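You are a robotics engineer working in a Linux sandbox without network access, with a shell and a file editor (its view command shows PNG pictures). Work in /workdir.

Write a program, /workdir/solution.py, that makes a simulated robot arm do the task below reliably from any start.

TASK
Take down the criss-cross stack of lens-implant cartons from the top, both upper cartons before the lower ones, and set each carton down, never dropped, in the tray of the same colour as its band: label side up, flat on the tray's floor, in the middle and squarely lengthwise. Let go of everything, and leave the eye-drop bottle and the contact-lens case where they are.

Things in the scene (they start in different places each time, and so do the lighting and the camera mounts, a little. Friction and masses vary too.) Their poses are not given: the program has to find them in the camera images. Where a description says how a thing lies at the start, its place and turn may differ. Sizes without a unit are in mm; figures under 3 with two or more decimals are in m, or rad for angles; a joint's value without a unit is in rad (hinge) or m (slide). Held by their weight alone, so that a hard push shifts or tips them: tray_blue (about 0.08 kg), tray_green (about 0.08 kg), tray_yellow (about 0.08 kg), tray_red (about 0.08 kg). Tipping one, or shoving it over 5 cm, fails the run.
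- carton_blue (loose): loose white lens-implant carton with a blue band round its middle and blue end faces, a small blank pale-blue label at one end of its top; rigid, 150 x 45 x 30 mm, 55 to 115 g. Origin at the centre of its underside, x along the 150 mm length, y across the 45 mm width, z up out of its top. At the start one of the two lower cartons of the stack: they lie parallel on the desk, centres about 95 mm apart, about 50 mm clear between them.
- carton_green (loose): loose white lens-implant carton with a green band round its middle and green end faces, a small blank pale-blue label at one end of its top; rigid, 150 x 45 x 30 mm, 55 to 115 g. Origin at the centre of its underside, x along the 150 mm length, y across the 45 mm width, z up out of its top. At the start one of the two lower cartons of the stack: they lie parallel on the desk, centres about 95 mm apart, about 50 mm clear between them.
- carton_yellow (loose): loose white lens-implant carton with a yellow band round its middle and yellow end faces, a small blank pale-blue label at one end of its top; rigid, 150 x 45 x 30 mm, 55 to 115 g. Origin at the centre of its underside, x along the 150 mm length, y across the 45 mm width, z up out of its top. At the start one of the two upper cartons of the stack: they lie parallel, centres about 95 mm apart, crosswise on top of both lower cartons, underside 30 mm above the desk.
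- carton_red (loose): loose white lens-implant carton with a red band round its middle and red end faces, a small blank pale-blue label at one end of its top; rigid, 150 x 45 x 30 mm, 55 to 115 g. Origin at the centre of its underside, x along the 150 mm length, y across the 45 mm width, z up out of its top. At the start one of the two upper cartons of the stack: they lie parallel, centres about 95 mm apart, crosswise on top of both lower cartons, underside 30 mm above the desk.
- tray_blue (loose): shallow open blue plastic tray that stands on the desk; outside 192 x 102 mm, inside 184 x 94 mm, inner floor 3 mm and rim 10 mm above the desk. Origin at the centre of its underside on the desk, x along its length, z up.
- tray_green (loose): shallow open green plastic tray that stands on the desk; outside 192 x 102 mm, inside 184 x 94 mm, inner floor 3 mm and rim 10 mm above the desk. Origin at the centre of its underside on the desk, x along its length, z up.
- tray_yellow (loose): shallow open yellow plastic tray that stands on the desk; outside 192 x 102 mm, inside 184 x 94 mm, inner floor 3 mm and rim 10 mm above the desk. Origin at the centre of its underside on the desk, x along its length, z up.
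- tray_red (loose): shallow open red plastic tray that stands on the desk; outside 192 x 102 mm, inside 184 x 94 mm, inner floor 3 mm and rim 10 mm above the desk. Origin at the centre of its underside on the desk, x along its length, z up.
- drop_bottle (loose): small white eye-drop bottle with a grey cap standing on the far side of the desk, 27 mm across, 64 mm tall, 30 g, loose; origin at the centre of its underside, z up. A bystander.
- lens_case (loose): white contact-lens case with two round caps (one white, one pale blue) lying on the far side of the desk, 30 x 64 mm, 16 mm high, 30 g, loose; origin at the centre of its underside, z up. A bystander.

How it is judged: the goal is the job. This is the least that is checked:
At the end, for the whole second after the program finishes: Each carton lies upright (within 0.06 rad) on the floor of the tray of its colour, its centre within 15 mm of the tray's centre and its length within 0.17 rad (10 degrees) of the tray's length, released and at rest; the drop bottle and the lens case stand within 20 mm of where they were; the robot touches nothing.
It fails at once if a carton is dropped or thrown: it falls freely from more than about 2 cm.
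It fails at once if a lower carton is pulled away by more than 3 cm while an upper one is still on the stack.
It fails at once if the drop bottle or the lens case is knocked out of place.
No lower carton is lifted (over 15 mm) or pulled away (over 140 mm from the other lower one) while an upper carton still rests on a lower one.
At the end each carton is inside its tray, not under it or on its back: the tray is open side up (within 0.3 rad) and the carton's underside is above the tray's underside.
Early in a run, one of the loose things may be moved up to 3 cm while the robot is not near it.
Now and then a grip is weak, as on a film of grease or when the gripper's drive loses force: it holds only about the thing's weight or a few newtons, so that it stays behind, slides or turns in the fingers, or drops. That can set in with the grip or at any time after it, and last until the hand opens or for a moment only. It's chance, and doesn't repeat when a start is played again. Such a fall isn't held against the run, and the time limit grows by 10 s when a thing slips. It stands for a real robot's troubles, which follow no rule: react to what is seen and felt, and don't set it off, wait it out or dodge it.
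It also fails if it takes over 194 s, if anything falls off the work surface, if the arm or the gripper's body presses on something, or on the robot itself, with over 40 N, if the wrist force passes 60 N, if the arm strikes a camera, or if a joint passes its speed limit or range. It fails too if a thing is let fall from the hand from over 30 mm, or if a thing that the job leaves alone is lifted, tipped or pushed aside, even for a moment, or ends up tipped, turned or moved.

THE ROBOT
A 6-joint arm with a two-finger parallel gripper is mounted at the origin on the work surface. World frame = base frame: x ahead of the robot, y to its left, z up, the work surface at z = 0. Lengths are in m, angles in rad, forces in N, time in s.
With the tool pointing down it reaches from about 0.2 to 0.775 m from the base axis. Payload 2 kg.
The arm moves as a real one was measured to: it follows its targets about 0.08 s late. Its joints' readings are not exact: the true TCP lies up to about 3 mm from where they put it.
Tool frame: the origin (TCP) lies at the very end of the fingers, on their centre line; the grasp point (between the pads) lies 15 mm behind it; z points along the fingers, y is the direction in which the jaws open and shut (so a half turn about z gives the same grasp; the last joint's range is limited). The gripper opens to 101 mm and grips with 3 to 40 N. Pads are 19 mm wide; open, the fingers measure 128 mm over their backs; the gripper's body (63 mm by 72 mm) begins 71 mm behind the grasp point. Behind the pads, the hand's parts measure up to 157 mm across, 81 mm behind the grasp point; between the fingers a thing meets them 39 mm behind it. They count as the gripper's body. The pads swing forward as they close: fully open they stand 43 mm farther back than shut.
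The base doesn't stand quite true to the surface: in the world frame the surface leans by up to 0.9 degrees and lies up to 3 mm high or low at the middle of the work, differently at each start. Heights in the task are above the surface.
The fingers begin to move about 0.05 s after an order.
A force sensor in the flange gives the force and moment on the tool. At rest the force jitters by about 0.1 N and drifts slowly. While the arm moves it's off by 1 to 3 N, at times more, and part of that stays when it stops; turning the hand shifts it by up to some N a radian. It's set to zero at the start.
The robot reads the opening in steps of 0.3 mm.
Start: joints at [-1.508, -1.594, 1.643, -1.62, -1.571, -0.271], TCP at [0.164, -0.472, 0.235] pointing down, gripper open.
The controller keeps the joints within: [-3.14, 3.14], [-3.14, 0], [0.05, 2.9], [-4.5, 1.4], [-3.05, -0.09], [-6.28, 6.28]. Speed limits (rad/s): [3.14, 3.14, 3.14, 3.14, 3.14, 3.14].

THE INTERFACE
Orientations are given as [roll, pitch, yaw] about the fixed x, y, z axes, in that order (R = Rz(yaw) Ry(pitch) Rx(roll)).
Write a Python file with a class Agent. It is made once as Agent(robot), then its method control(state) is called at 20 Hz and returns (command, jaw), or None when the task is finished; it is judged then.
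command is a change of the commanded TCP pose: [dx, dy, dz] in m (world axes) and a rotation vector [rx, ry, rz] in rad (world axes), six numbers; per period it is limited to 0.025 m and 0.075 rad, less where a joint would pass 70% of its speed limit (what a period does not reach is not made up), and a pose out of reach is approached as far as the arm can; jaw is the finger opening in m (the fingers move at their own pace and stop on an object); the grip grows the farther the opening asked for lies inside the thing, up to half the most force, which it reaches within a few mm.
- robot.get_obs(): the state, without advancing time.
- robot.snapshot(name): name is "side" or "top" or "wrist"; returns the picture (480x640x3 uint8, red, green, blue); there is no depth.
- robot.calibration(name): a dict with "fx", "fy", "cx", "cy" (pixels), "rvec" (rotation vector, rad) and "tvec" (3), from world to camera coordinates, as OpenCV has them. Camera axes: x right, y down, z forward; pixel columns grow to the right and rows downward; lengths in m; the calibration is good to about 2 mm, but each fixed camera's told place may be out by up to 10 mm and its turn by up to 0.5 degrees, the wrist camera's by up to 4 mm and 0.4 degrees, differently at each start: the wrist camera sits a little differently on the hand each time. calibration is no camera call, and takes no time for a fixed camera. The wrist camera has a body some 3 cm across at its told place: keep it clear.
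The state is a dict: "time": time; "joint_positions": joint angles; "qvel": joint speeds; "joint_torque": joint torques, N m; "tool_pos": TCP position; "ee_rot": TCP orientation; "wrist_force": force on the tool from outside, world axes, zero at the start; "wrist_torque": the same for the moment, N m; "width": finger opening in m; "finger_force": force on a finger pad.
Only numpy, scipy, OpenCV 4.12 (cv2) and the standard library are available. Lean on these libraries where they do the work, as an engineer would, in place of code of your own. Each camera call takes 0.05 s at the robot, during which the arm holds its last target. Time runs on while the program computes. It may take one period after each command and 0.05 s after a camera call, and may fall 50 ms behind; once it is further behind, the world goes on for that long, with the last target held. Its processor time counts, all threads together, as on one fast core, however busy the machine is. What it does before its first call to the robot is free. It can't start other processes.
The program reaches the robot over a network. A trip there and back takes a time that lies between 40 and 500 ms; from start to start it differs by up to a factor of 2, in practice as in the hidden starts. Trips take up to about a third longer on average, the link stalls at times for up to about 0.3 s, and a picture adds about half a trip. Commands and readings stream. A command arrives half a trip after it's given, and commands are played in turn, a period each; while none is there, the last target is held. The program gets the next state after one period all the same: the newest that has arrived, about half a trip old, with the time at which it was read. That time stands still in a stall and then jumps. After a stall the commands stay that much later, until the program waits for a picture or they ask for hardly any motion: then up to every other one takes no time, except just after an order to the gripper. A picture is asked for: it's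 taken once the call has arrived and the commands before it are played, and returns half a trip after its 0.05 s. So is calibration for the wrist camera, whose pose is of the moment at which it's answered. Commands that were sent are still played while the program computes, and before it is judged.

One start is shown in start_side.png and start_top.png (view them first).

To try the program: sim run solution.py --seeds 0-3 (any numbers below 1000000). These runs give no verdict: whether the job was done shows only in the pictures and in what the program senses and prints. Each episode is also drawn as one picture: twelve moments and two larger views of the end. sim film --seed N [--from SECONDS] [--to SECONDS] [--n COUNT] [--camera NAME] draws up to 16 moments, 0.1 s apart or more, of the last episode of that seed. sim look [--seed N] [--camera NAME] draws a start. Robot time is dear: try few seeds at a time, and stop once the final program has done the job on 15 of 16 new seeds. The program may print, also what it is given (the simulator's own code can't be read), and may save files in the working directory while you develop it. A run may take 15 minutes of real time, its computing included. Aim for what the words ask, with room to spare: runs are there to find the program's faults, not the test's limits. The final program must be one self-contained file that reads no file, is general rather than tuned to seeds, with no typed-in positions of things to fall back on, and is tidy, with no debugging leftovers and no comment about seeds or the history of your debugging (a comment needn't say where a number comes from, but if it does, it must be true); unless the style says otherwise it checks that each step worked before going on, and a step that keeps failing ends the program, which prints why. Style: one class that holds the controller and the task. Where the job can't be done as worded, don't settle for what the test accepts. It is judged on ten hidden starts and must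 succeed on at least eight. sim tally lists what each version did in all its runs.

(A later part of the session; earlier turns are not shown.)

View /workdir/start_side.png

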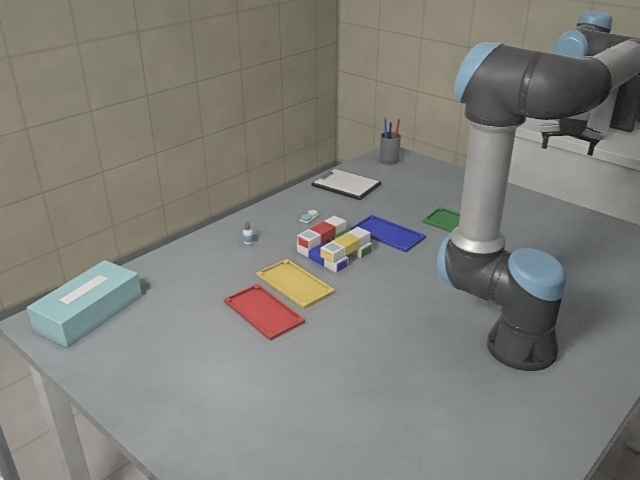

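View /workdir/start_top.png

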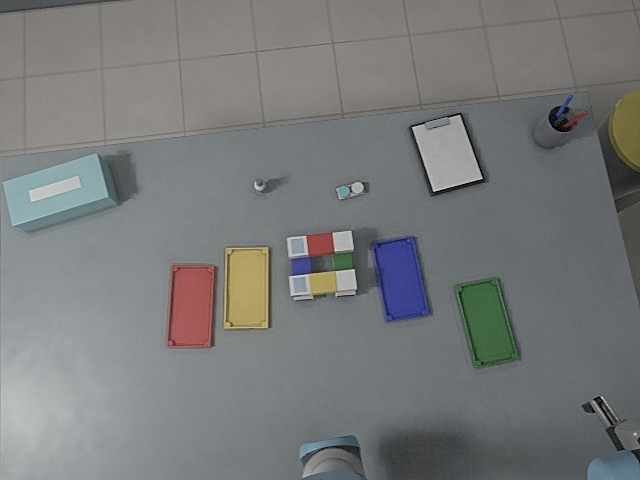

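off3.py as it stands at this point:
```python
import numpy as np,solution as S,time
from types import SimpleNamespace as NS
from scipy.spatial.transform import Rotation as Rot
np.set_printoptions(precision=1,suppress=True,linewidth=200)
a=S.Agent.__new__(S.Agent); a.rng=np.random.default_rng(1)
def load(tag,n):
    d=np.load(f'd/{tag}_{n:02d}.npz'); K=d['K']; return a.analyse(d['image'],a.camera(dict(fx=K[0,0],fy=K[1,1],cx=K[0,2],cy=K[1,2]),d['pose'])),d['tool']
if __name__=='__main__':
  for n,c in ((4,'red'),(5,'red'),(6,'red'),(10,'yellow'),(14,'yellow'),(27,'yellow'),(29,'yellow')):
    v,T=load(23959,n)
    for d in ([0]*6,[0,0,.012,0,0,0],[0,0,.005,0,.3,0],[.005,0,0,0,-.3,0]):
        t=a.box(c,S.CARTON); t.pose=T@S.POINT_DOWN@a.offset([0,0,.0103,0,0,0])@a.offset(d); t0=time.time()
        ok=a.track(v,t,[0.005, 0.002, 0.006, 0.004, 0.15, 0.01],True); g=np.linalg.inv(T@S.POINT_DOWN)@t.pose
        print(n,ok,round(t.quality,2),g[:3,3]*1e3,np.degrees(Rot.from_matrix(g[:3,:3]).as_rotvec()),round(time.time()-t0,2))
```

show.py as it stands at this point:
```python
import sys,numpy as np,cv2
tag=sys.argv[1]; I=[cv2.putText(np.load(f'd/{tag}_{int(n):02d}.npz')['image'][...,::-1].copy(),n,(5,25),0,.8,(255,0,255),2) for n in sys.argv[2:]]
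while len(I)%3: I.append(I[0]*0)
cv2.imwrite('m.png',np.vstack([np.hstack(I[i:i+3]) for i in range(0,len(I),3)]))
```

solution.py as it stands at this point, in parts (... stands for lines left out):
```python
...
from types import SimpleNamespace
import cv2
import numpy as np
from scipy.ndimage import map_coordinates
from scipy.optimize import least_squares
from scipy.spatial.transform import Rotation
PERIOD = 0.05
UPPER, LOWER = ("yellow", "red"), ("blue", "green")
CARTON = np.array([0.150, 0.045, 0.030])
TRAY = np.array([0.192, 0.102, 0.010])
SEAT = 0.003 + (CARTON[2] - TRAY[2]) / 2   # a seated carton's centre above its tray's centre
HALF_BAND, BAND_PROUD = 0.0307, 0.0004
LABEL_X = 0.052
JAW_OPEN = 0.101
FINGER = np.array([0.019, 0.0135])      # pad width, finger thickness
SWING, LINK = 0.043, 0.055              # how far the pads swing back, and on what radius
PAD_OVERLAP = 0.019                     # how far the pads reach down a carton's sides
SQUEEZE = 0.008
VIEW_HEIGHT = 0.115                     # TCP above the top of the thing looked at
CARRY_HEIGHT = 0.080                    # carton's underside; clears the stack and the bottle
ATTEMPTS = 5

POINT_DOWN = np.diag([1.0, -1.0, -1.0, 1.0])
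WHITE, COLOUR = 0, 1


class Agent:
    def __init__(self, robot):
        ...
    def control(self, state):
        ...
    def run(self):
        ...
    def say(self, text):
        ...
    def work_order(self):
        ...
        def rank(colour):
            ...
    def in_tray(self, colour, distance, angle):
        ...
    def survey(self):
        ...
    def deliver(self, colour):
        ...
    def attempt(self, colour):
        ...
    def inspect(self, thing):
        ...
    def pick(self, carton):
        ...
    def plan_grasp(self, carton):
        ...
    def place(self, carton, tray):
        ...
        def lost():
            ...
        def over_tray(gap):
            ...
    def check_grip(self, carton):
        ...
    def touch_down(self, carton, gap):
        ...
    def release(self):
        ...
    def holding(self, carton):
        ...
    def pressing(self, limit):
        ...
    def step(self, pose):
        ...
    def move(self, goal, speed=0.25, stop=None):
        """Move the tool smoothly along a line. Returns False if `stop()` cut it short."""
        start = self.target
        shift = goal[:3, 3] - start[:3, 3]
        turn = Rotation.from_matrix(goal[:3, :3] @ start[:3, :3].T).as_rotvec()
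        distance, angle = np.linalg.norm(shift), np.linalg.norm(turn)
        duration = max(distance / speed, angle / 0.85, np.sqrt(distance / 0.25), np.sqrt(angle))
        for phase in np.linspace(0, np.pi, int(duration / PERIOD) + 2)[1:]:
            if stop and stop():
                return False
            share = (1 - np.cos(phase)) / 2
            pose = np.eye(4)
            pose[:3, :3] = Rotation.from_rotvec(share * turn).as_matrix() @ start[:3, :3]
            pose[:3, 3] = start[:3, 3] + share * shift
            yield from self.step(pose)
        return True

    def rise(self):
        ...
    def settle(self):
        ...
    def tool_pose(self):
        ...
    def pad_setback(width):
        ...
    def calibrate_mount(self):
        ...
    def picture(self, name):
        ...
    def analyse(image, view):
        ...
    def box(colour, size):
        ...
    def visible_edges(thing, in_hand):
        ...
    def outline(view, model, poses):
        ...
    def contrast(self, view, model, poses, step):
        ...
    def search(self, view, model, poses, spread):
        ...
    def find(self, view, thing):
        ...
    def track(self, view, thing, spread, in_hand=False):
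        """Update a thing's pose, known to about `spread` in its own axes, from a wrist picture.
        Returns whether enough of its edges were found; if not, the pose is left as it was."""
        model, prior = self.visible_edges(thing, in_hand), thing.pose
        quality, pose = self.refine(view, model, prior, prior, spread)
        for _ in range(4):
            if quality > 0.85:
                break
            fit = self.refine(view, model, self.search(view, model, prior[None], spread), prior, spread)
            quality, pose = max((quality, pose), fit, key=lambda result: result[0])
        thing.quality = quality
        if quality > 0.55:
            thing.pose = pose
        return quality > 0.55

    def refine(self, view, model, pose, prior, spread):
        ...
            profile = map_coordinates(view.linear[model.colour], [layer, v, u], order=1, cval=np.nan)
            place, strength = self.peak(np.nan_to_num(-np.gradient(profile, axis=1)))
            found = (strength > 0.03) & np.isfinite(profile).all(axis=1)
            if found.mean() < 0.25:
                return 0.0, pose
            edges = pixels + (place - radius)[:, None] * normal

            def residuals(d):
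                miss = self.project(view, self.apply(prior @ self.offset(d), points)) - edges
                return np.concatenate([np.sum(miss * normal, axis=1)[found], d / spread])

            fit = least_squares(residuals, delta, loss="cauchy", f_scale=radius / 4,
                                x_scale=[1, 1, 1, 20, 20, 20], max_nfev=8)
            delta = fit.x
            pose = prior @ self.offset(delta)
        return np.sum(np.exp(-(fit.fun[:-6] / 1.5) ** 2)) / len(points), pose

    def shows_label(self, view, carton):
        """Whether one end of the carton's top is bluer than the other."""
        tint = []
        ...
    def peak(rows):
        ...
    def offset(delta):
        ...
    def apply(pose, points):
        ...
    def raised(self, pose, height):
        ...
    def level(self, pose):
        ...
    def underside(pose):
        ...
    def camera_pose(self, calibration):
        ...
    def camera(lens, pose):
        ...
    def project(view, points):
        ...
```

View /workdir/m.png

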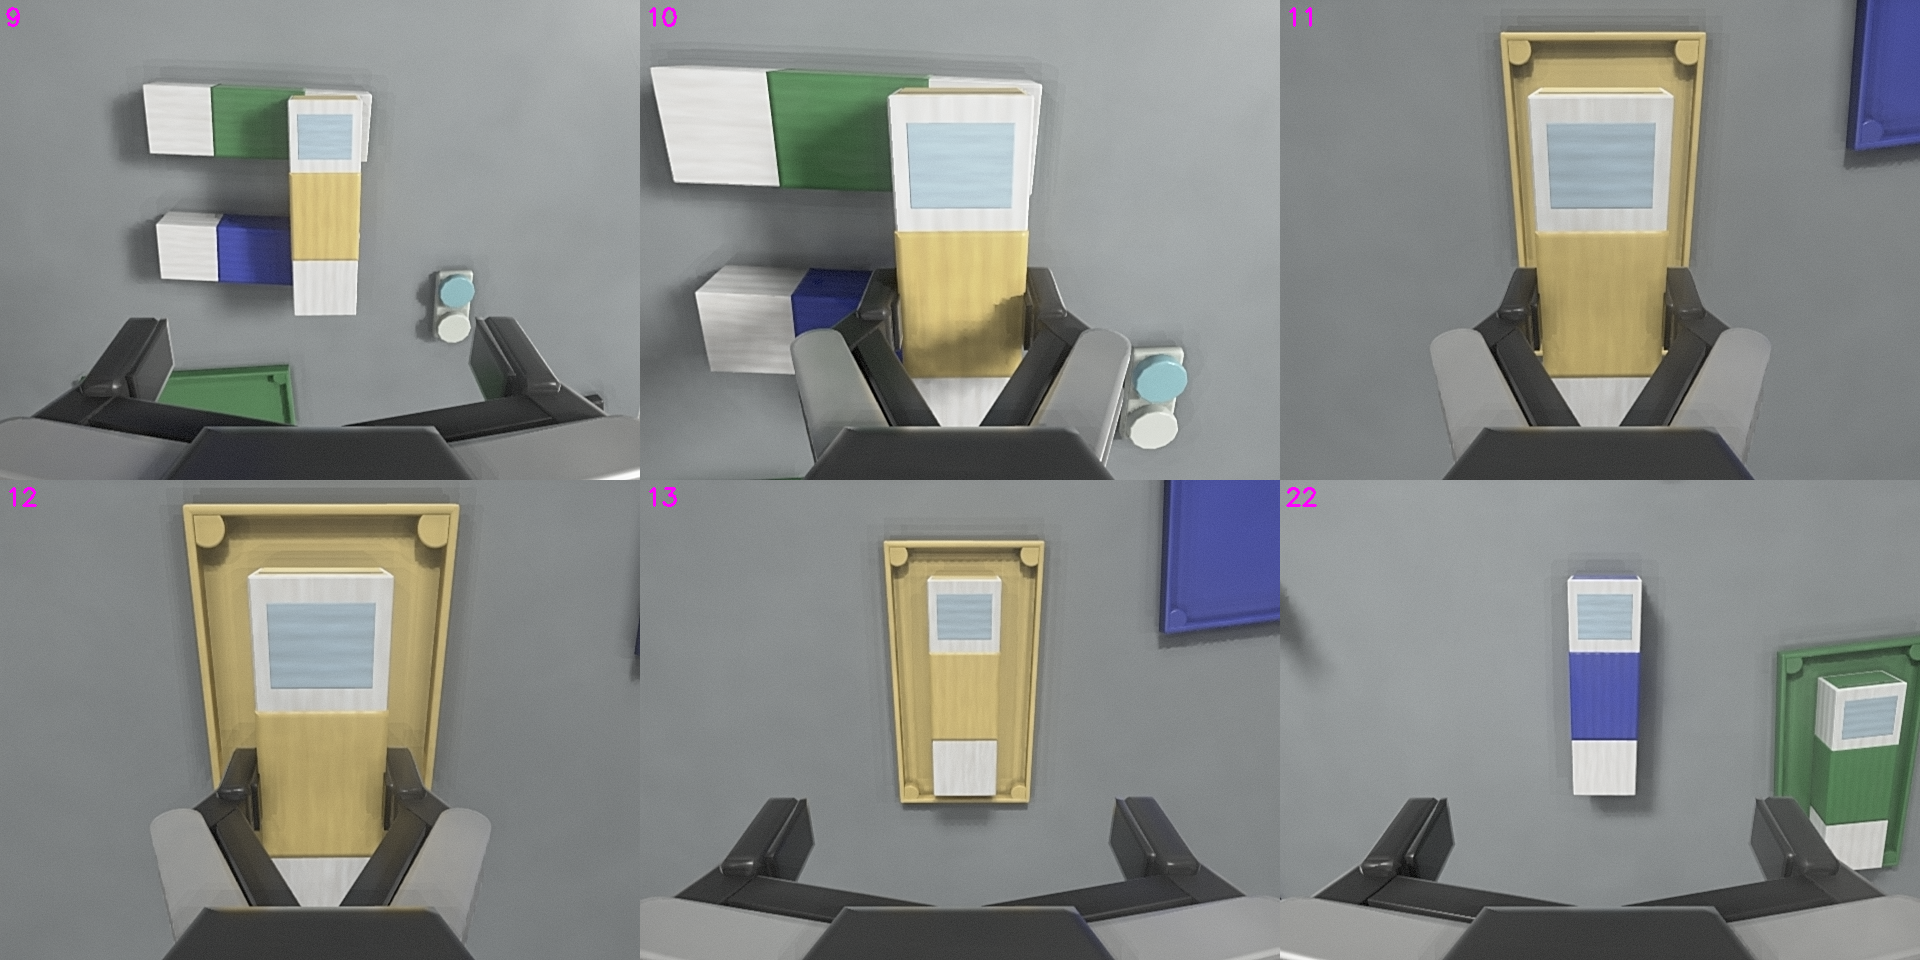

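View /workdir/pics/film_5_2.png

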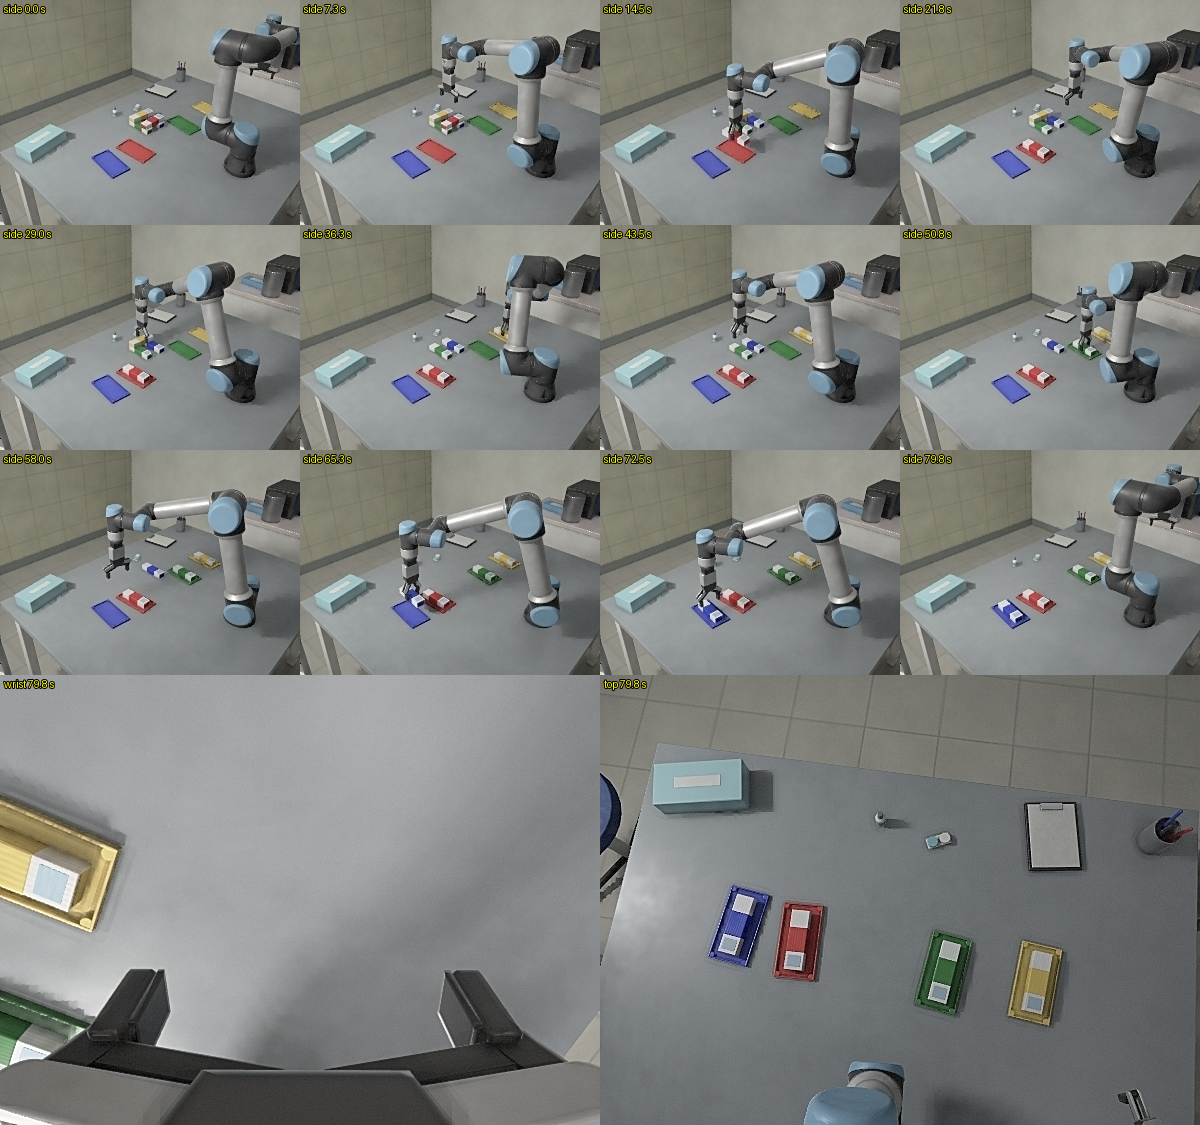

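```bash
cd /workdir; python3 - <<'E'
s=open('solution.py').read()
def rep(a,b):
    global s
    assert s.count(a)==1,(s.count(a),a); s=s.replace(a,b)
rep('''            def residuals(d):
                miss = self.project(view, self.apply(prior @ self.offset(d), points)) - edges
                return np.concatenate([np.sum(miss * normal, axis=1)[found], d / spread])

            fit = least_squares(residuals, delta, loss="cauchy", f_scale=radius / 4,
                                x_scale=[1, 1, 1, 20, 20, 20], max_nfev=8)
            delta = fit.x
''','''            def residuals(step):
                miss = self.project(view, self.apply(prior @ self.offset(delta + step), points)) - edges
                return np.concatenate([np.sum(miss * normal, axis=1)[found], (delta + step) / spread])

            fit = least_squares(residuals, np.zeros(6), loss="cauchy", f_scale=radius / 4,
                                x_scale=[0.005] * 3 + [0.1] * 3, max_nfev=8)
            delta = delta + fit.x
''')
rep('''            pose[:3, 3] = start[:3, 3] + share * shift
''','''            pose[:3, 3] = start[:3, 3] + share * shift
            pose[:2, 3] *= max(1.0, keep_out / np.hypot(*pose[:2, 3]))
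''')
rep('''        for phase in np.linspace''','''        keep_out = min(BASE_CLEARANCE, np.hypot(*start[:2, 3]), np.hypot(*goal[:2, 3]))
        for phase in np.linspace''')
rep("ATTEMPTS = 5","BASE_CLEARANCE = 0.33\nATTEMPTS = 5")
rep('"""Move the tool smoothly along a line. Returns False if `stop()` cut it short."""','"""Move the tool smoothly along a line, bent round the base where it would come near.\n        Returns False if `stop()` cut it short."""')
open('solution.py','w').write(s)
E
cat > off4.py <<'E'
from off3 import *
from scipy.ndimage import map_coordinates
def show(v,t,ih,radius=3):
    m=a.visible_edges(t,ih); pose=t.pose; points=a.outline(v,m,pose); px=a.project(v,a.apply(pose,points))
    al=a.project(v,a.apply(pose,points+.001*np.cross(m.outward,[0,0,1])))-px; n=al[:,::-1]*[1,-1]/np.linalg.norm(al,axis=1,keepdims=True)
    s=np.arange(-radius,radius+1); u,w=np.moveaxis(px[:,None]+s[:,None]*n[:,None],-1,0)
    pr=map_coordinates(v.linear[t.colour],[np.broadcast_to(m.feature[:,None],u.shape),w,u],order=1,cval=np.nan)
    pl,st=a.peak(np.nan_to_num(-np.gradient(pr,axis=1)))
    K=np.c_[m.outward[:,:2],m.feature,1e3*m.points[:,0]*abs(m.outward[:,0])]
    for key in sorted(set(map(tuple,K))):
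        k=(K==key).all(1); print('   ',np.array(key),(pl-radius)[k],'str',round(np.median(st[k]),2))
if __name__=='__main__':
  for n,ih in ((11,True),(12,True),(13,False)):
    v,T=load(55513,n); t=a.box('yellow',S.CARTON); t.pose=T@S.POINT_DOWN@a.offset([0,0,.0103,0,0,0] if ih else [-.015,0,-.13,0,0,0])
    a.track(v,t,[0.005, 0.002, 0.006, 0.004, 0.15, 0.01] if ih else [0.022, 0.022, 0.015, 0.04, 0.04, 0.15],ih); print(n,t.quality,t.pose[:3,3]*1e3); show(v,t,ih)
E
python3 off4.py
```

```text
11 0.6683925787115029 [392.6 457.3  98. ]
    [-1.   0.   0.  30.7] [2.9 2.9 3.  3.  3.  3.  3.  2.9] str 0.1
    [ -1.    0.    1.  -30.7] [-0.9 -0.9 -0.8 -0.8 -0.6 -0.6] str 0.13
    [ 0. -1.  0.  0.] [-0.4 -0.3 -0.1 -0.1 -0.2 -0. ] str 0.18
    [0. 1. 0. 0.] [-3.  -3.  -2.7 -3.  -3.  -1.3] str 0.15
    [  1.    0.    0.  -30.7] [-0.2 -0.2 -0.4 -0.6 -0.7 -0.8] str 0.29
    [ 1.  0.  0. 75.] [0.1 0.1 0.1 0.2 0.3 0.2 0.2 0.2] str 0.23
    [ 1.   0.   1.  30.7] [ 0.1  0.   0.1  0.1 -0.1 -0.1 -0.2 -0.5] str 0.14
12 0.6723106902092958 [391.5 457.   35.9]
    [-1.   0.   0.  30.7] [3.  3.  3.  3.  3.  3.  1.4 3. ] str 0.09
    [ -1.    0.    1.  -30.7] [-0.9 -0.8 -1.  -0.8 -0.6 -0.6] str 0.13
    [ 0. -1.  0.  0.] [-0.5 -0.5 -0.2 -0.1 -0.2 -0. ] str 0.18
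    [0. 1. 0. 0.] [-2.2 -2.7 -2.4 -3.  -2.8 -3. ] str 0.16
    [  1.    0.    0.  -30.7] [-0.2 -0.2 -0.4 -0.6 -0.6 -0.8] str 0.3
    [ 1.  0.  0. 75.] [0.1 0.2 0.2 0.2 0.3 0.2 0.3 0.2] str 0.24
    [ 1.   0.   1.  30.7] [ 0.1 -0.  -0.   0.1 -0.2 -0.2 -0.2 -0.7] str 0.14
13 0.6551799610041645 [391.1 456.9  18.6]
    [ -1.   0.   0. -75.] [-0.1 -0.  -0.   0.   0.   0.  -0.  -0.1] str 0.43
    [-1.   0.   0.  30.7] [2.5 2.5 2.5 2.5 2.6 2.5 2.6 2.6] str 0.14
    [ -1.    0.    1.  -30.7] [-0.4 -0.4 -0.4 -0.2 -0.3 -0.3 -0.3 -0.2] str 0.14
    [ 0. -1.  0. -0.] [-0.3 -0.4 -0.3 -0.3 -0.4 -0.7 -0.5 -0.6 -0.3 -0.5 -0.5 -0.2] str 0.19
    [ 0. -1.  1. -0.] [-0.9 -1.7 -0.9 -1.  -0.9 -1.4 -1.1 -0.5] str 0.02
    [ 0.  1.  0. -0.] [-0.3 -0.2 -0.3 -0.4 -0.3 -0.5 -0.2 -0.4 -0.6 -0.2 -0.4 -0.4] str 0.23
    [ 0.  1.  1. -0.] [-1.3 -1.  -1.4 -1.2 -1.1 -1.6 -0.9 -0.8] str 0.03
    [  1.    0.    0.  -30.7] [-0.5 -0.5 -0.7 -0.8 -0.8 -0.7 -0.7 -0.7] str 0.26
    [ 1.  0.  0. 75.] [1.2 1.2 1.2 1.3 1.5 1.4 1.2 1.1] str 0.13
    [ 1.   0.   1.  30.7] [-0.2 -0.1 -0.2 -0.1 -0.1 -0.1 -0.   0. ] str 0.15
```

```bash
cd /workdir; sed -i 's/quality > 0.55/quality > 0.5/' solution.py; sh mk.sh 0; time sim run dbg.py --seeds 4-11 > r.txt; grep -v -e "ok=False q=0.[234].* 30. \]" -e "in its tray$" -e printed r.txt | cut -c1-150
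```

```text
seed 4: ran (73.66 s, 1.57 s of it while the program computed)
  peaks (forces smoothed over 0.04 s; joint_speed as a share of its limit): {'wrist_N': 7.19, 'joint_speed': 0.52}
    tag 4708
    mount [ 0.  -0.  -1.1]
    [  18.3 s]    touch at 1.0 mm, peak 7.0 N, end 4.9, 2.2 s, grip [  0.5  -0.7 -11. ] ff 20.0 w 44.6
    [  20.8 s] red: 0.6 mm along, 0.1 mm across, 1.8 mm up and 0.1 deg off the tray's middle
    [  37.9 s]    touch at 1.3 mm, peak 7.4 N, end 5.7, 2.1 s, grip [  0.8  -0.7 -11.8] ff 20.0 w 44.6
    [  40.4 s] yellow: 0.5 mm along, 0.1 mm across, 1.3 mm up and 0.2 deg off the tray's middle
    [  51.8 s]    touch at 1.9 mm, peak 6.9 N, end 4.8, 1.8 s, grip [ 0.2 -0.6 -9.8] ff 20.8 w 44.3
    [  54.3 s] green: -0.0 mm along, 0.0 mm across, 1.4 mm up and 0.0 deg off the tray's middle
    [  65.7 s]    touch at 2.9 mm, peak 2.6 N, end 2.6, 1.3 s, grip [ 0.1 -0.6 -9.4] ff 20.5 w 44.3
    [  68.2 s] blue: 0.4 mm along, -0.1 mm across, 2.4 mm up and -0.1 deg off the tray's middle
seed 5: ran (72.59 s, 1.82 s of it while the program computed)
  peaks (forces smoothed over 0.04 s; joint_speed as a share of its limit): {'wrist_N': 7.13, 'joint_speed': 0.52}
    tag 11278
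    mount [ 0.  -0.8  0.3]
    [  14.7 s]    touch at 1.4 mm, peak 7.4 N, end 0.9, 1.8 s, grip [-0.1 -0.2 -9.7] ff 19.6 w 44.6
    [  17.0 s] red: 0.1 mm along, 0.2 mm across, 1.4 mm up and -0.1 deg off the tray's middle
    [  30.2 s]    touch at 1.5 mm, peak 6.2 N, end 1.3, 1.8 s, grip [  0.   -0.3 -10. ] ff 19.6 w 44.6
    [  32.6 s] yellow: -0.2 mm along, -0.0 mm across, 0.1 mm up and -0.0 deg off the tray's middle
    [  46.1 s]    touch at 1.7 mm, peak 6.8 N, end 0.0, 1.8 s, grip [ -0.   -0.2 -10.3] ff 19.5 w 44.6
    [  48.5 s] blue: 0.3 mm along, 0.3 mm across, 2.3 mm up and -0.0 deg off the tray's middle
    [  64.4 s]    touch at 1.6 mm, peak 7.4 N, end 1.0, 1.8 s, grip [-0.1 -0.1 -9.8] ff 19.6 w 44.6
    [  66.8 s] green: 0.1 mm along, -0.0 mm across, 1.7 mm up and -0.0 deg off the tray's middle
seed 6: ran (75.03 s, 1.65 s of it while the program computed)
  peaks (forces smoothed over 0.04 s; joint_speed as a share of its limit): {'wrist_N': 7.16, 'joint_speed': 0.56}
    tag 8015
    mount [ 0.  -0.7  4.7]
    [  15.8 s]    touch at 1.0 mm, peak 7.3 N, end 1.0, 2.0 s, grip [  0.5  -0.  -10.5] ff 20.0 w 44.6
    [  18.2 s] red: 0.1 mm along, -0.0 mm across, 1.0 mm up and -0.0 deg off the tray's middle
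    [  34.0 s]    touch at 1.4 mm, peak 5.6 N, end 3.8, 1.8 s, grip [  0.9  -0.1 -11.6] ff 20.5 w 44.6
    [  36.3 s] yellow: 0.0 mm along, 0.1 mm across, -0.2 mm up and 0.1 deg off the tray's middle
    [  49.6 s]    touch at 1.5 mm, peak 1.8 N, end -0.9, 1.8 s, grip [  0.4  -0.  -10. ] ff 15.8 w 44.6
    [  51.9 s] blue: 0.2 mm along, 0.2 mm across, 1.8 mm up and -0.1 deg off the tray's middle
    [  66.4 s]    touch at 0.7 mm, peak 4.2 N, end -0.1, 2.0 s, grip [-0.1  0.3 -9.5] ff 19.7 w 44.6
    [  68.8 s] green: 0.4 mm along, 0.2 mm across, 1.2 mm up and -0.0 deg off the tray's middle
seed 7: ran (84.94 s, 1.77 s of it while the program computed)
  peaks (forces smoothed over 0.04 s; joint_speed as a share of its limit): {'wrist_N': 8.42, 'joint_speed': 0.47}
    tag 50481
    mount [0.  1.2 2.5]
    [  16.5 s]    touch at 1.6 mm, peak 8.1 N, end 0.7, 1.8 s, grip [ 0.4 -0.4 -9.9] ff 19.5 w 44.6
    [  18.9 s] red: -12.8 mm along, 0.1 mm across, 0.8 mm up and -0.1 deg off the tray's middle
    [  27.1 s]    touch at 1.2 mm, peak 7.8 N, end 0.4, 1.9 s, grip [  0.8  -0.3 -10.2] ff 19.5 w 44.6
    [  29.5 s] red: -0.0 mm along, 0.3 mm across, 0.9 mm up and -0.1 deg off the tray's middle
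    [  44.7 s]    touch at 1.1 mm, peak 6.0 N, end 1.8, 2.1 s, grip [ 0.1 -0.5 -9. ] ff 19.7 w 44.3
    [  47.1 s] yellow: 0.1 mm along, -0.1 mm across, -0.2 mm up and -0.1 deg off the tray's middle
    [  59.7 s]    touch at 1.5 mm, peak 9.6 N, end 1.5, 1.8 s, grip [  0.6  -0.3 -10.3] ff 19.6 w 44.6
    [  62.0 s] blue: 0.1 mm along, 0.3 mm across, 1.6 mm up and -0.0 deg off the tray's middle
    [  76.4 s]    touch at 1.3 mm, peak 7.1 N, end 0.4, 1.8 s, grip [  0.7  -0.2 -10.5] ff 19.6 w 44.6
    [  78.8 s] green: 0.3 mm along, 0.1 mm across, 1.9 mm up and -0.0 deg off the tray's middle
seed 8: ran (97.72 s, 2.91 s of it while the program computed)
  peaks (forces smoothed over 0.04 s; joint_speed as a share of its limit): {'wrist_N': 9.47, 'joint_speed': 0.57}
    tag 406
    mount [0.  1.4 2.4]
    [  14.6 s]    touch at -4.6 mm, peak 1.1 N, end 0.3, 4.4 s, grip [-3.  0. -3.] ff 19.5 w 44.3
    [  17.2 s] yellow: it slipped as it was lifted
    [  26.4 s]    touch at -4.6 mm, peak 0.8 N, end 0.2, 4.4 s, grip [-3.9  0.1 -0.5] ff 19.5 w 44.3
    [  28.9 s] yellow: it slipped as it was lifted
    [  40.0 s]    touch at 1.4 mm, peak 3.8 N, end 3.8, 2.1 s, grip [-0.  -0.5 -9.8] ff 19.8 w 44.6
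    [  42.6 s] yellow: 0.5 mm along, -0.2 mm across, 1.0 mm up and -0.2 deg off the tray's middle
    [  58.4 s]    touch at 1.4 mm, peak 7.3 N, end 7.3, 2.1 s, grip [  0.2  -0.3 -10.3] ff 20.4 w 44.6
    [  61.0 s] red: 0.2 mm along, -0.1 mm across, 0.9 mm up and -0.1 deg off the tray's middle
    [  74.5 s]    touch at 1.6 mm, peak 6.3 N, end 6.3, 2.1 s, grip [  0.4  -0.4 -10.5] ff 20.4 w 44.6
    [  77.1 s] green: 0.2 mm along, -0.2 mm across, 1.7 mm up and 0.0 deg off the tray's middle
    [  91.3 s]    touch at 1.8 mm, peak 9.6 N, end 9.6, 2.1 s, grip [  0.4  -0.4 -10.5] ff 20.3 w 44.6
    [  93.8 s] blue: 0.1 mm along, 0.0 mm across, 2.2 mm up and -0.0 deg off the tray's middle
seed 9: ran (67.27 s, 1.59 s of it while the program computed)
  peaks (forces smoothed over 0.04 s; joint_speed as a share of its limit): {'wrist_N': 7.59, 'joint_speed': 0.59}
    tag 52507
    mount [ 0.  -1.6  3.1]
    [   5.8 s]    #3 blue carton ok=False q=0.39 at [531. -18.  30.] d=[0. 0. 0.] rpy=[0.  0.  8.8]
    [  14.9 s]    touch at 1.6 mm, peak 6.7 N, end 1.8, 1.8 s, grip [ -0.3  -0.5 -10.8] ff 19.6 w 44.6
    [  17.2 s] red: 0.3 mm along, -0.1 mm across, 1.0 mm up and 0.2 deg off the tray's middle
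    [  29.8 s]    touch at 1.7 mm, peak 4.2 N, end 2.4, 1.7 s, grip [ -0.1  -0.6 -11.6] ff 19.7 w 44.6
    [  32.1 s] yellow: 0.2 mm along, -0.1 mm across, 0.9 mm up and 0.1 deg off the tray's middle
    [  46.5 s]    touch at 1.4 mm, peak 6.4 N, end 1.5, 1.8 s, grip [-0.8 -0.5 -9.7] ff 19.7 w 44.6
    [  48.8 s] green: 0.6 mm along, -0.3 mm across, 2.0 mm up and 0.0 deg off the tray's middle
    [  59.7 s]    touch at 1.6 mm, peak 7.4 N, end 0.7, 1.7 s, grip [-0.8 -0.4 -9.5] ff 19.7 w 44.6
    [  62.0 s] blue: 0.9 mm along, -0.1 mm across, 2.7 mm up and 0.0 deg off the tray's middle
seed 10: ran (77.03 s, 1.52 s of it while the program computed)
  peaks (forces smoothed over 0.04 s; joint_speed as a share of its limit): {'wrist_N': 10.06, 'joint_speed': 0.59}
    tag 25700
    mount [0.  2.7 0.1]
    [  18.0 s]    touch at 1.1 mm, peak 7.1 N, end 7.1, 2.3 s, grip [  0.3  -0.5 -11. ] ff 20.1 w 44.6
    [  20.6 s] yellow: -0.2 mm along, 0.1 mm across, 0.1 mm up and -0.0 deg off the tray's middle
    [  36.8 s]    touch at 1.3 mm, peak 6.7 N, end 6.7, 2.2 s, grip [  0.6  -0.5 -11.8] ff 20.1 w 44.6
    [  39.4 s] red: 0.2 mm along, 0.1 mm across, 1.1 mm up and 0.1 deg off the tray's middle
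    [  54.1 s]    touch at 1.9 mm, peak 10.5 N, end 0.4, 2.1 s, grip [ 0.  -0.3 -9.9] ff 20.0 w 44.3
    [  56.7 s] blue: 0.0 mm along, 0.3 mm across, 1.9 mm up and -0.0 deg off the tray's middle
    [  70.5 s]    touch at 1.7 mm, peak 8.5 N, end 8.5, 2.1 s, grip [  0.1  -0.3 -10.4] ff 20.6 w 44.6
    [  73.1 s] green: 0.2 mm along, 0.5 mm across, 1.9 mm up and -0.0 deg off the tray's middle
seed 11: ran (76.2 s, 1.71 s of it while the program computed)
  peaks (forces smoothed over 0.04 s; joint_speed as a share of its limit): {'wrist_N': 8.37, 'joint_speed': 0.53}
    tag 13619
    mount [ 0.  -1.3  1.2]
    [  18.6 s]    touch at 1.3 mm, peak 6.7 N, end 1.4, 1.8 s, grip [ 0.3 -0.6 -9.9] ff 19.7 w 44.6
    [  21.0 s] yellow: 0.1 mm along, -0.4 mm across, 1.3 mm up and 0.1 deg off the tray's middle
    [  36.8 s]    touch at 1.1 mm, peak 6.3 N, end 0.2, 1.9 s, grip [  0.3  -0.6 -10.3] ff 20.0 w 44.6
    [  39.1 s] red: -0.0 mm along, -0.1 mm across, 1.3 mm up and 0.0 deg off the tray's middle
    [  51.2 s]    touch at 1.7 mm, peak 8.7 N, end 0.9, 1.8 s, grip [  0.2  -0.6 -10.2] ff 20.4 w 44.3
    [  53.5 s] blue: 0.2 mm along, -0.1 mm across, 2.3 mm up and 0.0 deg off the tray's middle
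    [  68.3 s]    touch at 1.5 mm, peak 9.8 N, end 1.8, 1.8 s, grip [  0.4  -0.6 -10.6] ff 20.5 w 44.3
    [  70.7 s] green: 0.4 mm along, -0.3 mm across, 2.3 mm up and -0.0 deg off the tray's middle
seed 4 drawn, picture: /workdir/pics/film_13_4.png
seed 5 drawn, picture: /workdir/pics/film_13_5.png
seed 6 drawn, picture: /workdir/pics/film_13_6.png
seed 7 drawn, picture: /workdir/pics/film_13_7.png
seed 8 drawn, picture: /workdir/pics/film_13_8.png
seed 9 drawn, picture: /workdir/pics/film_13_9.png
seed 10 drawn, picture: /workdir/pics/film_13_10.png
seed 11 drawn, picture: /workdir/pics/film_13_11.png
8 run

real	2m19.741s
user	0m0.021s
sys	0m0.019s
```

```bash
cd /workdir; grep -c "done:" r.txt; python3 show.py 50481 2 3 5 6 7 8; cp m.png m2.png; python3 show.py 406 3 4 5 7 8 9; python3 -c "
import cv2,numpy as np;cv2.imwrite('m.png',cv2.resize(np.vstack([cv2.imread('m2.png'),cv2.imread('m.png')]),None,fx=.75,fy=.75))"; python3 -c "
import numpy as np;np.set_printoptions(precision=2,suppress=True,linewidth=200)
L=np.load('d/406_log.npy');L[:,[1,2,3,4,8,10]]*=1e3
print(L[(L[:,0]>8.5)&(L[:,0]<15)][::4])"
```

View /workdir/m.png

```text
8
[[  8.55 473.71 -46.92  51.84  41.6    7.3    4.7    0.56  67.02   0.    67.  ]
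 [  8.75 473.66 -46.91  43.32  41.6    7.05   5.51   0.1   67.02   0.    37.  ]
 [  8.95 473.68 -46.91  41.58  41.6    7.27   5.3   -0.02  54.53   0.    37.  ]
 [  9.15 473.82 -46.97  41.78  41.6    6.79   5.44   3.66  44.3   18.45  37.  ]
 [  9.35 473.83 -46.97  41.78  47.6    6.66   5.5    3.51  44.3   18.45  37.  ]
 [  9.55 473.58 -46.88  42.35  53.6    6.93   5.58  -1.74  44.3   19.47  37.  ]
 [ 10.16 473.65 -46.9   53.54  53.13   7.09   4.85  -1.13  44.3   19.48  37.  ]
 [ 10.36 473.65 -46.9   53.54  50.37   7.21   4.75  -1.05  44.3   19.48  37.  ]
 [ 10.56 473.65 -46.9   51.11  50.37   7.01   4.67  -0.99  44.3   19.48  37.  ]
 [ 10.76 473.64 -46.89  50.29  49.77   7.25   4.83  -0.43  44.3   19.48  37.  ]
 [ 10.96 473.66 -46.91  50.15  49.58   7.48   4.74  -0.08  44.3   19.48  37.  ]
 [ 11.16 473.64 -46.9   49.54  48.92   7.4    4.92  -0.61  44.3   19.48  37.  ]
 [ 11.36 473.66 -46.9   49.27  48.72   7.39   4.51  -0.97  44.3   19.48  37.  ]
 [ 11.56 473.64 -46.89  48.76  48.11   7.36   4.79  -1.01  44.3   19.48  37.  ]
 [ 11.76 473.66 -46.9   48.39  47.85   7.25   4.78  -0.7   44.3   19.48  37.  ]
 [ 11.96 473.64 -46.9   47.98  47.32   7.32   4.52  -0.65  44.3   19.48  37.  ]
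 [ 12.16 473.66 -46.9   47.53  46.98   6.42   4.48  -0.61  44.3   19.48  37.  ]
 [ 12.36 473.65 -46.9   47.17  46.53   7.5    4.46  -0.38  44.3   19.48  37.  ]
 [ 12.56 473.65 -46.9   46.68  46.12   7.25   4.64  -0.53  44.3   19.48  37.  ]
 [ 12.76 473.66 -46.9   46.35  45.73   7.58   4.5   -0.36  44.3   19.48  37.  ]
 [ 12.96 473.65 -46.9   45.85  45.27   7.52   4.6   -0.63  44.3   19.48  37.  ]
 [ 13.16 473.65 -46.9   45.5   44.91   7.58   4.87  -0.67  44.3   19.48  37.  ]
 [ 13.36 473.64 -46.9   45.03  44.43   7.61   4.68  -0.79  44.3   19.48  37.  ]
 [ 13.56 473.65 -46.9   44.66  44.07   7.56   4.43  -0.63  44.3   19.48  37.  ]
 [ 13.76 473.65 -46.9   44.22  43.61   7.32   4.84  -0.62  44.3   19.48  37.  ]
 [ 13.96 473.65 -46.9   43.82  43.24   7.31   5.07  -0.74  44.3   19.48  37.  ]
 [ 14.16 473.65 -46.9   43.39  42.78   7.07   4.85  -0.82  44.3   19.48  37.  ]
 [ 14.36 473.65 -46.9   42.98  42.39   7.4    5.2   -0.39  44.3   19.48  37.  ]
 [ 14.56 473.65 -46.9   42.57  42.28   7.43   5.03  -0.66  44.3   19.48  37.  ]
 [ 14.76 473.64 -46.9   42.22  42.28   7.8    4.87  -0.72  44.3   19.48  57.  ]
 [ 14.96 473.68 -46.91  42.24  42.28   7.57   4.59   0.21  50.27   0.    57.  ]]
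```

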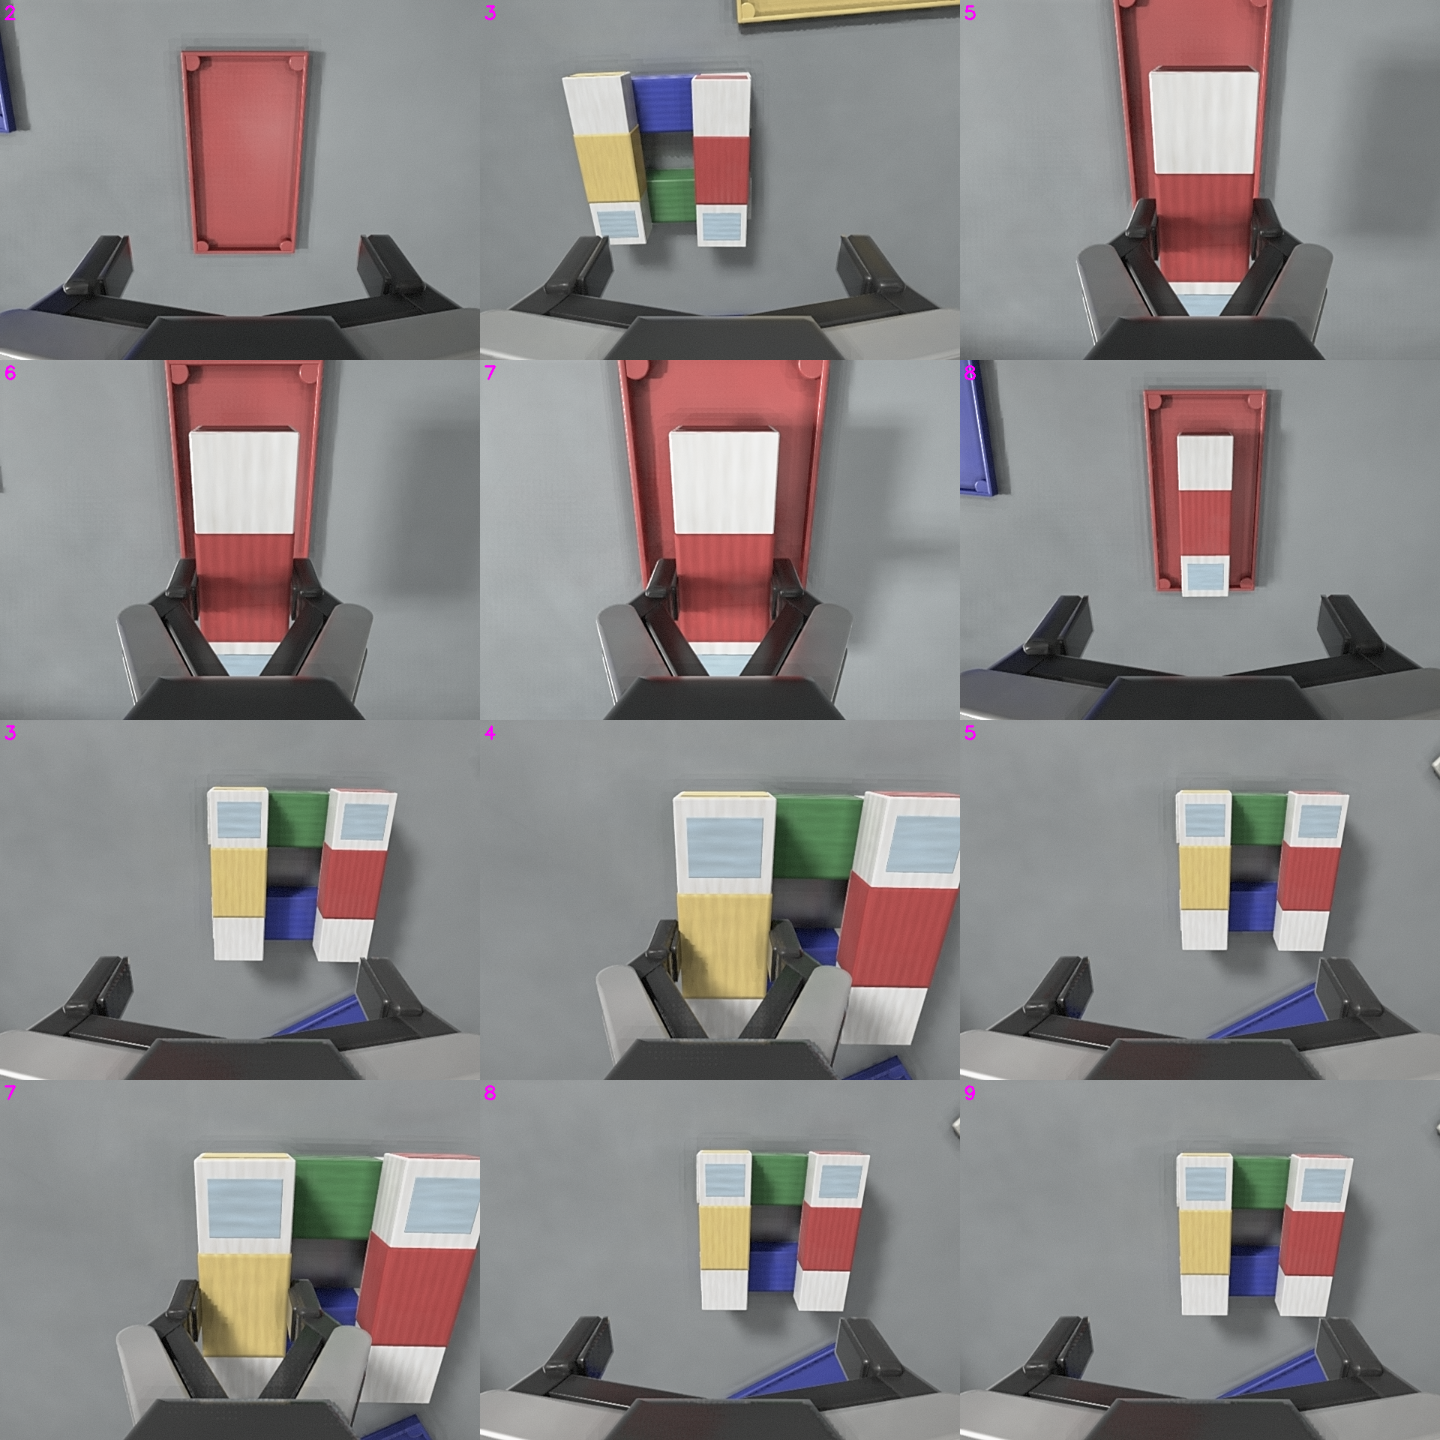

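```bash
cd /workdir; cat > off5.py <<'E'
from off4 import *
import cv2
O=[]
for n in (3,6,9):
    v,T=load(406,n)
    for tilt in (.04,.003):
        t=a.box('yellow',S.CARTON); t.pose=T@S.POINT_DOWN@a.offset([-.015,0,-.13,0,0,0])
        a.track(v,t,[0.022, 0.022, 0.015, tilt,tilt, 0.15]); print(n,tilt,t.quality,t.pose[:3,3]*1e3,np.degrees(Rot.from_matrix(t.pose[:3,:3]).as_euler('xyz')))
        if n==6: show(v,t,False,5)
    O.append(cv2.resize(v.image[70:335,260:400,::-1],None,fx=4,fy=4,interpolation=cv2.INTER_CUBIC))
cv2.imwrite('m.png',np.hstack(O))
E
python3 off5.py
```

View /workdir/m.png

```text
3 0.04 0.7704790657397497 [473.7 -46.9  51.9] [-0.6 -2.5 60.8]
3 0.003 0.7762917896828889 [473.5 -47.   51.6] [-0.  -2.4 60.8]
6 0.04 0.7458122430365729 [473.8 -45.9  54.4] [-0.6 -3.3 60.9]
    [ -1.   0.   0. -75.] [0.2 0.2 0.2 0.1 0.1 0.1 0.1 0.1] str 0.22
    [-1.   0.   0.  30.7] [0.4 0.3 0.3 0.4 0.3 0.3 1.6 0.6] str 0.11
    [ -1.    0.    1.  -30.7] [-0.7 -0.7 -0.8 -0.7 -0.6 -0.8 -0.8 -0.7] str 0.16
    [ 0. -1.  0. -0.] [-0.6 -0.2 -0.3 -0.2 -0.1 -0.1  0.1  0.1  0.1  0.1  0.2  0.1] str 0.43
    [ 0. -1.  1. -0.] [-0.8 -0.8 -0.4 -0.2 -0.  -0.1 -0.1 -0.1] str 0.19
    [ 0.  1.  0. -0.] [-0.9 -1.1 -1.1 -0.3 -0.1  0.2 -3.   1.1  0.4  0.3  0.2 -0.1] str 0.22
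    [ 0.  1.  1. -0.] [-2.  -2.1 -2.3 -2.4 -2.5 -2.5 -2.8 -3. ] str 0.18
    [  1.    0.    0.  -30.7] [-0.2 -0.2 -0.2 -0.2 -0.3 -0.1 -0.1 -0.2] str 0.3
    [ 1.  0.  0. 75.] [2.1 2.1 2.1 2.1 2.2 2.2 2.2 2.1] str 0.18
    [ 1.   0.   1.  30.7] [-0.1 -0.1 -0.1 -0.2  0.  -0.  -0.  -0. ] str 0.17
6 0.003 0.9042991324084281 [472.2 -49.7  44.8] [ 0.   0.  60.5]
    [ -1.   0.   0. -75.] [ 0.   0.  -0.  -0.1 -0.1 -0.1 -0.  -0.1] str 0.23
    [-1.   0.   0.  30.7] [-0.  -0.1  0.1  0.2  0.2  0.4  0.1  0.1] str 0.11
    [ -1.    0.    1.  -30.7] [-0.3 -0.3 -0.3 -0.3 -0.2 -0.3 -0.2 -0.2] str 0.16
    [ 0. -1.  0. -0.] [-0.2  0.  -0.1  0.1  0.2  0.1  0.1 -0.  -0.1  0.   0.  -0.1] str 0.43
    [ 0. -1.  1. -0.] [-0.7 -0.5 -0.2 -0.   0.1 -0.  -0.1 -0.1] str 0.19
    [ 0.  1.  0. -0.] [-0.  -0.1 -0.1  0.9  1.2  1.7 -0.1  4.5  3.9  3.9  3.9  3.9] str 0.23
    [ 0.  1.  1. -0.] [-0.4 -0.4 -0.5 -0.3 -0.3 -0.2 -0.3 -0.3] str 0.18
    [  1.    0.    0.  -30.7] [-0.6 -0.6 -0.6 -0.7 -0.8 -0.7 -0.7 -0.7] str 0.26
    [ 1.  0.  0. 75.] [ 0.1  0.  -0.  -0.1 -0.1 -0.1  0.1  0. ] str 0.13
    [ 1.   0.   1.  30.7] [0.3 0.3 0.2 0.1 0.3 0.2 0.2 0.2] str 0.17
9 0.04 0.8905253758973131 [471.7 -49.5  44.6] [-0.1  0.1 60.5]
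9 0.003 0.8889297472564572 [471.7 -49.4  44.9] [-0.   0.  60.5]
[ WARN:0@1.061] global loadsave.cpp:1063 imwrite_ Unsupported depth image for selected encoder is fallbacked to CV_8U.
```

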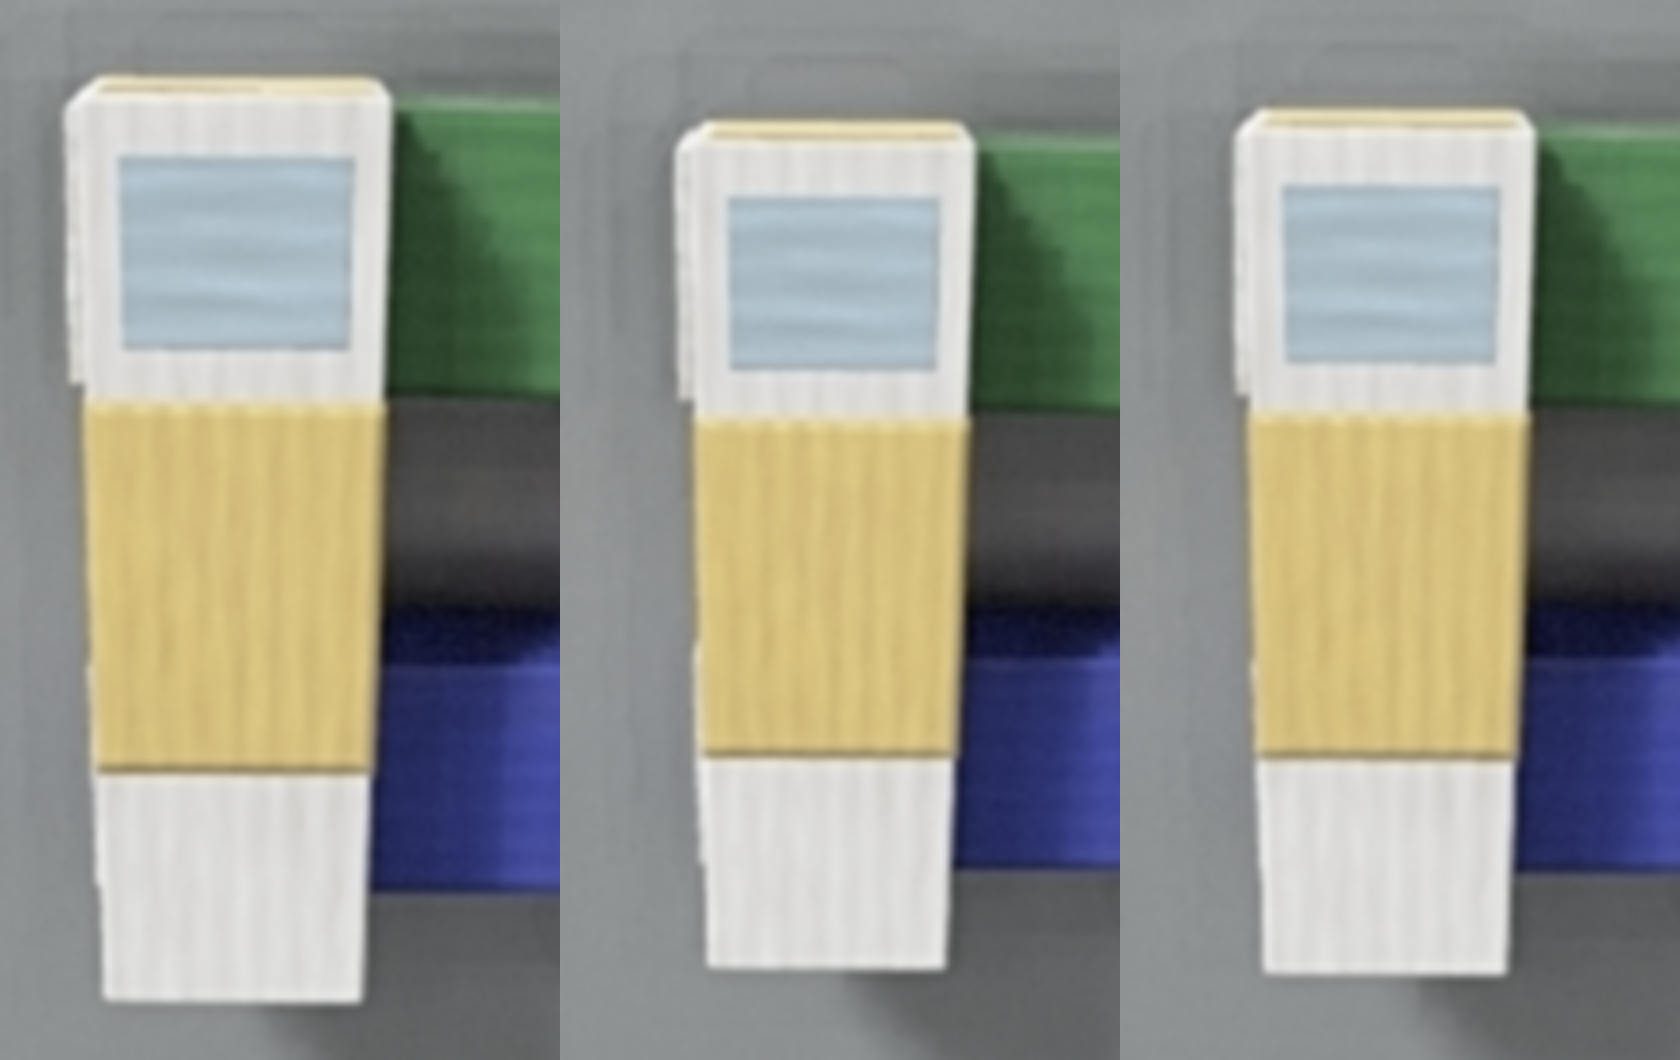

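```bash
cd /workdir; cat > off6.py <<'E'
from off4 import *
# label geometry
for tag,n,c in ((406,9,'yellow'),(55513,22,'blue'),(55513,9,'yellow'),(23959,3,'red')):
    v,T=load(tag,n); t=a.box(c,S.CARTON); t.pose=T@S.POINT_DOWN@a.offset([-.015,0,-.13,0,0,0]); a.track(v,t,[0.022, 0.022, 0.015, .003,.003, 0.15])
    sg=-1 if tag==23959 else 1
    for ax,rng_ in ((0,np.arange(.034,.072,.0001)),(1,np.arange(-.02,.02,.0001))):
        P=np.tile([sg*.052,0,.015],(len(rng_),1)); P[:,ax]=rng_*(sg if ax==0 else 1); u=a.project(v,a.apply(t.pose,P))
        from scipy.ndimage import gaussian_filter1d as g
        p=g(map_coordinates(v.linear[c][0],u.T[::-1],order=1),4,order=1); print(tag,round(t.quality,2),ax,round(rng_[p.argmin()]*1e3,1),round(rng_[p.argmax()]*1e3,1))
E
python3 off6.py
```

```text
406 0.89 0 38.9 66.7
406 0.89 1 -17.5 16.5
55513 0.98 0 38.6 66.4
55513 0.98 1 -17.1 16.6
55513 0.98 0 38.8 66.6
55513 0.98 1 -16.5 17.2
23959 0.96 0 38.9 67.2
23959 0.96 1 -17.8 16.3
```

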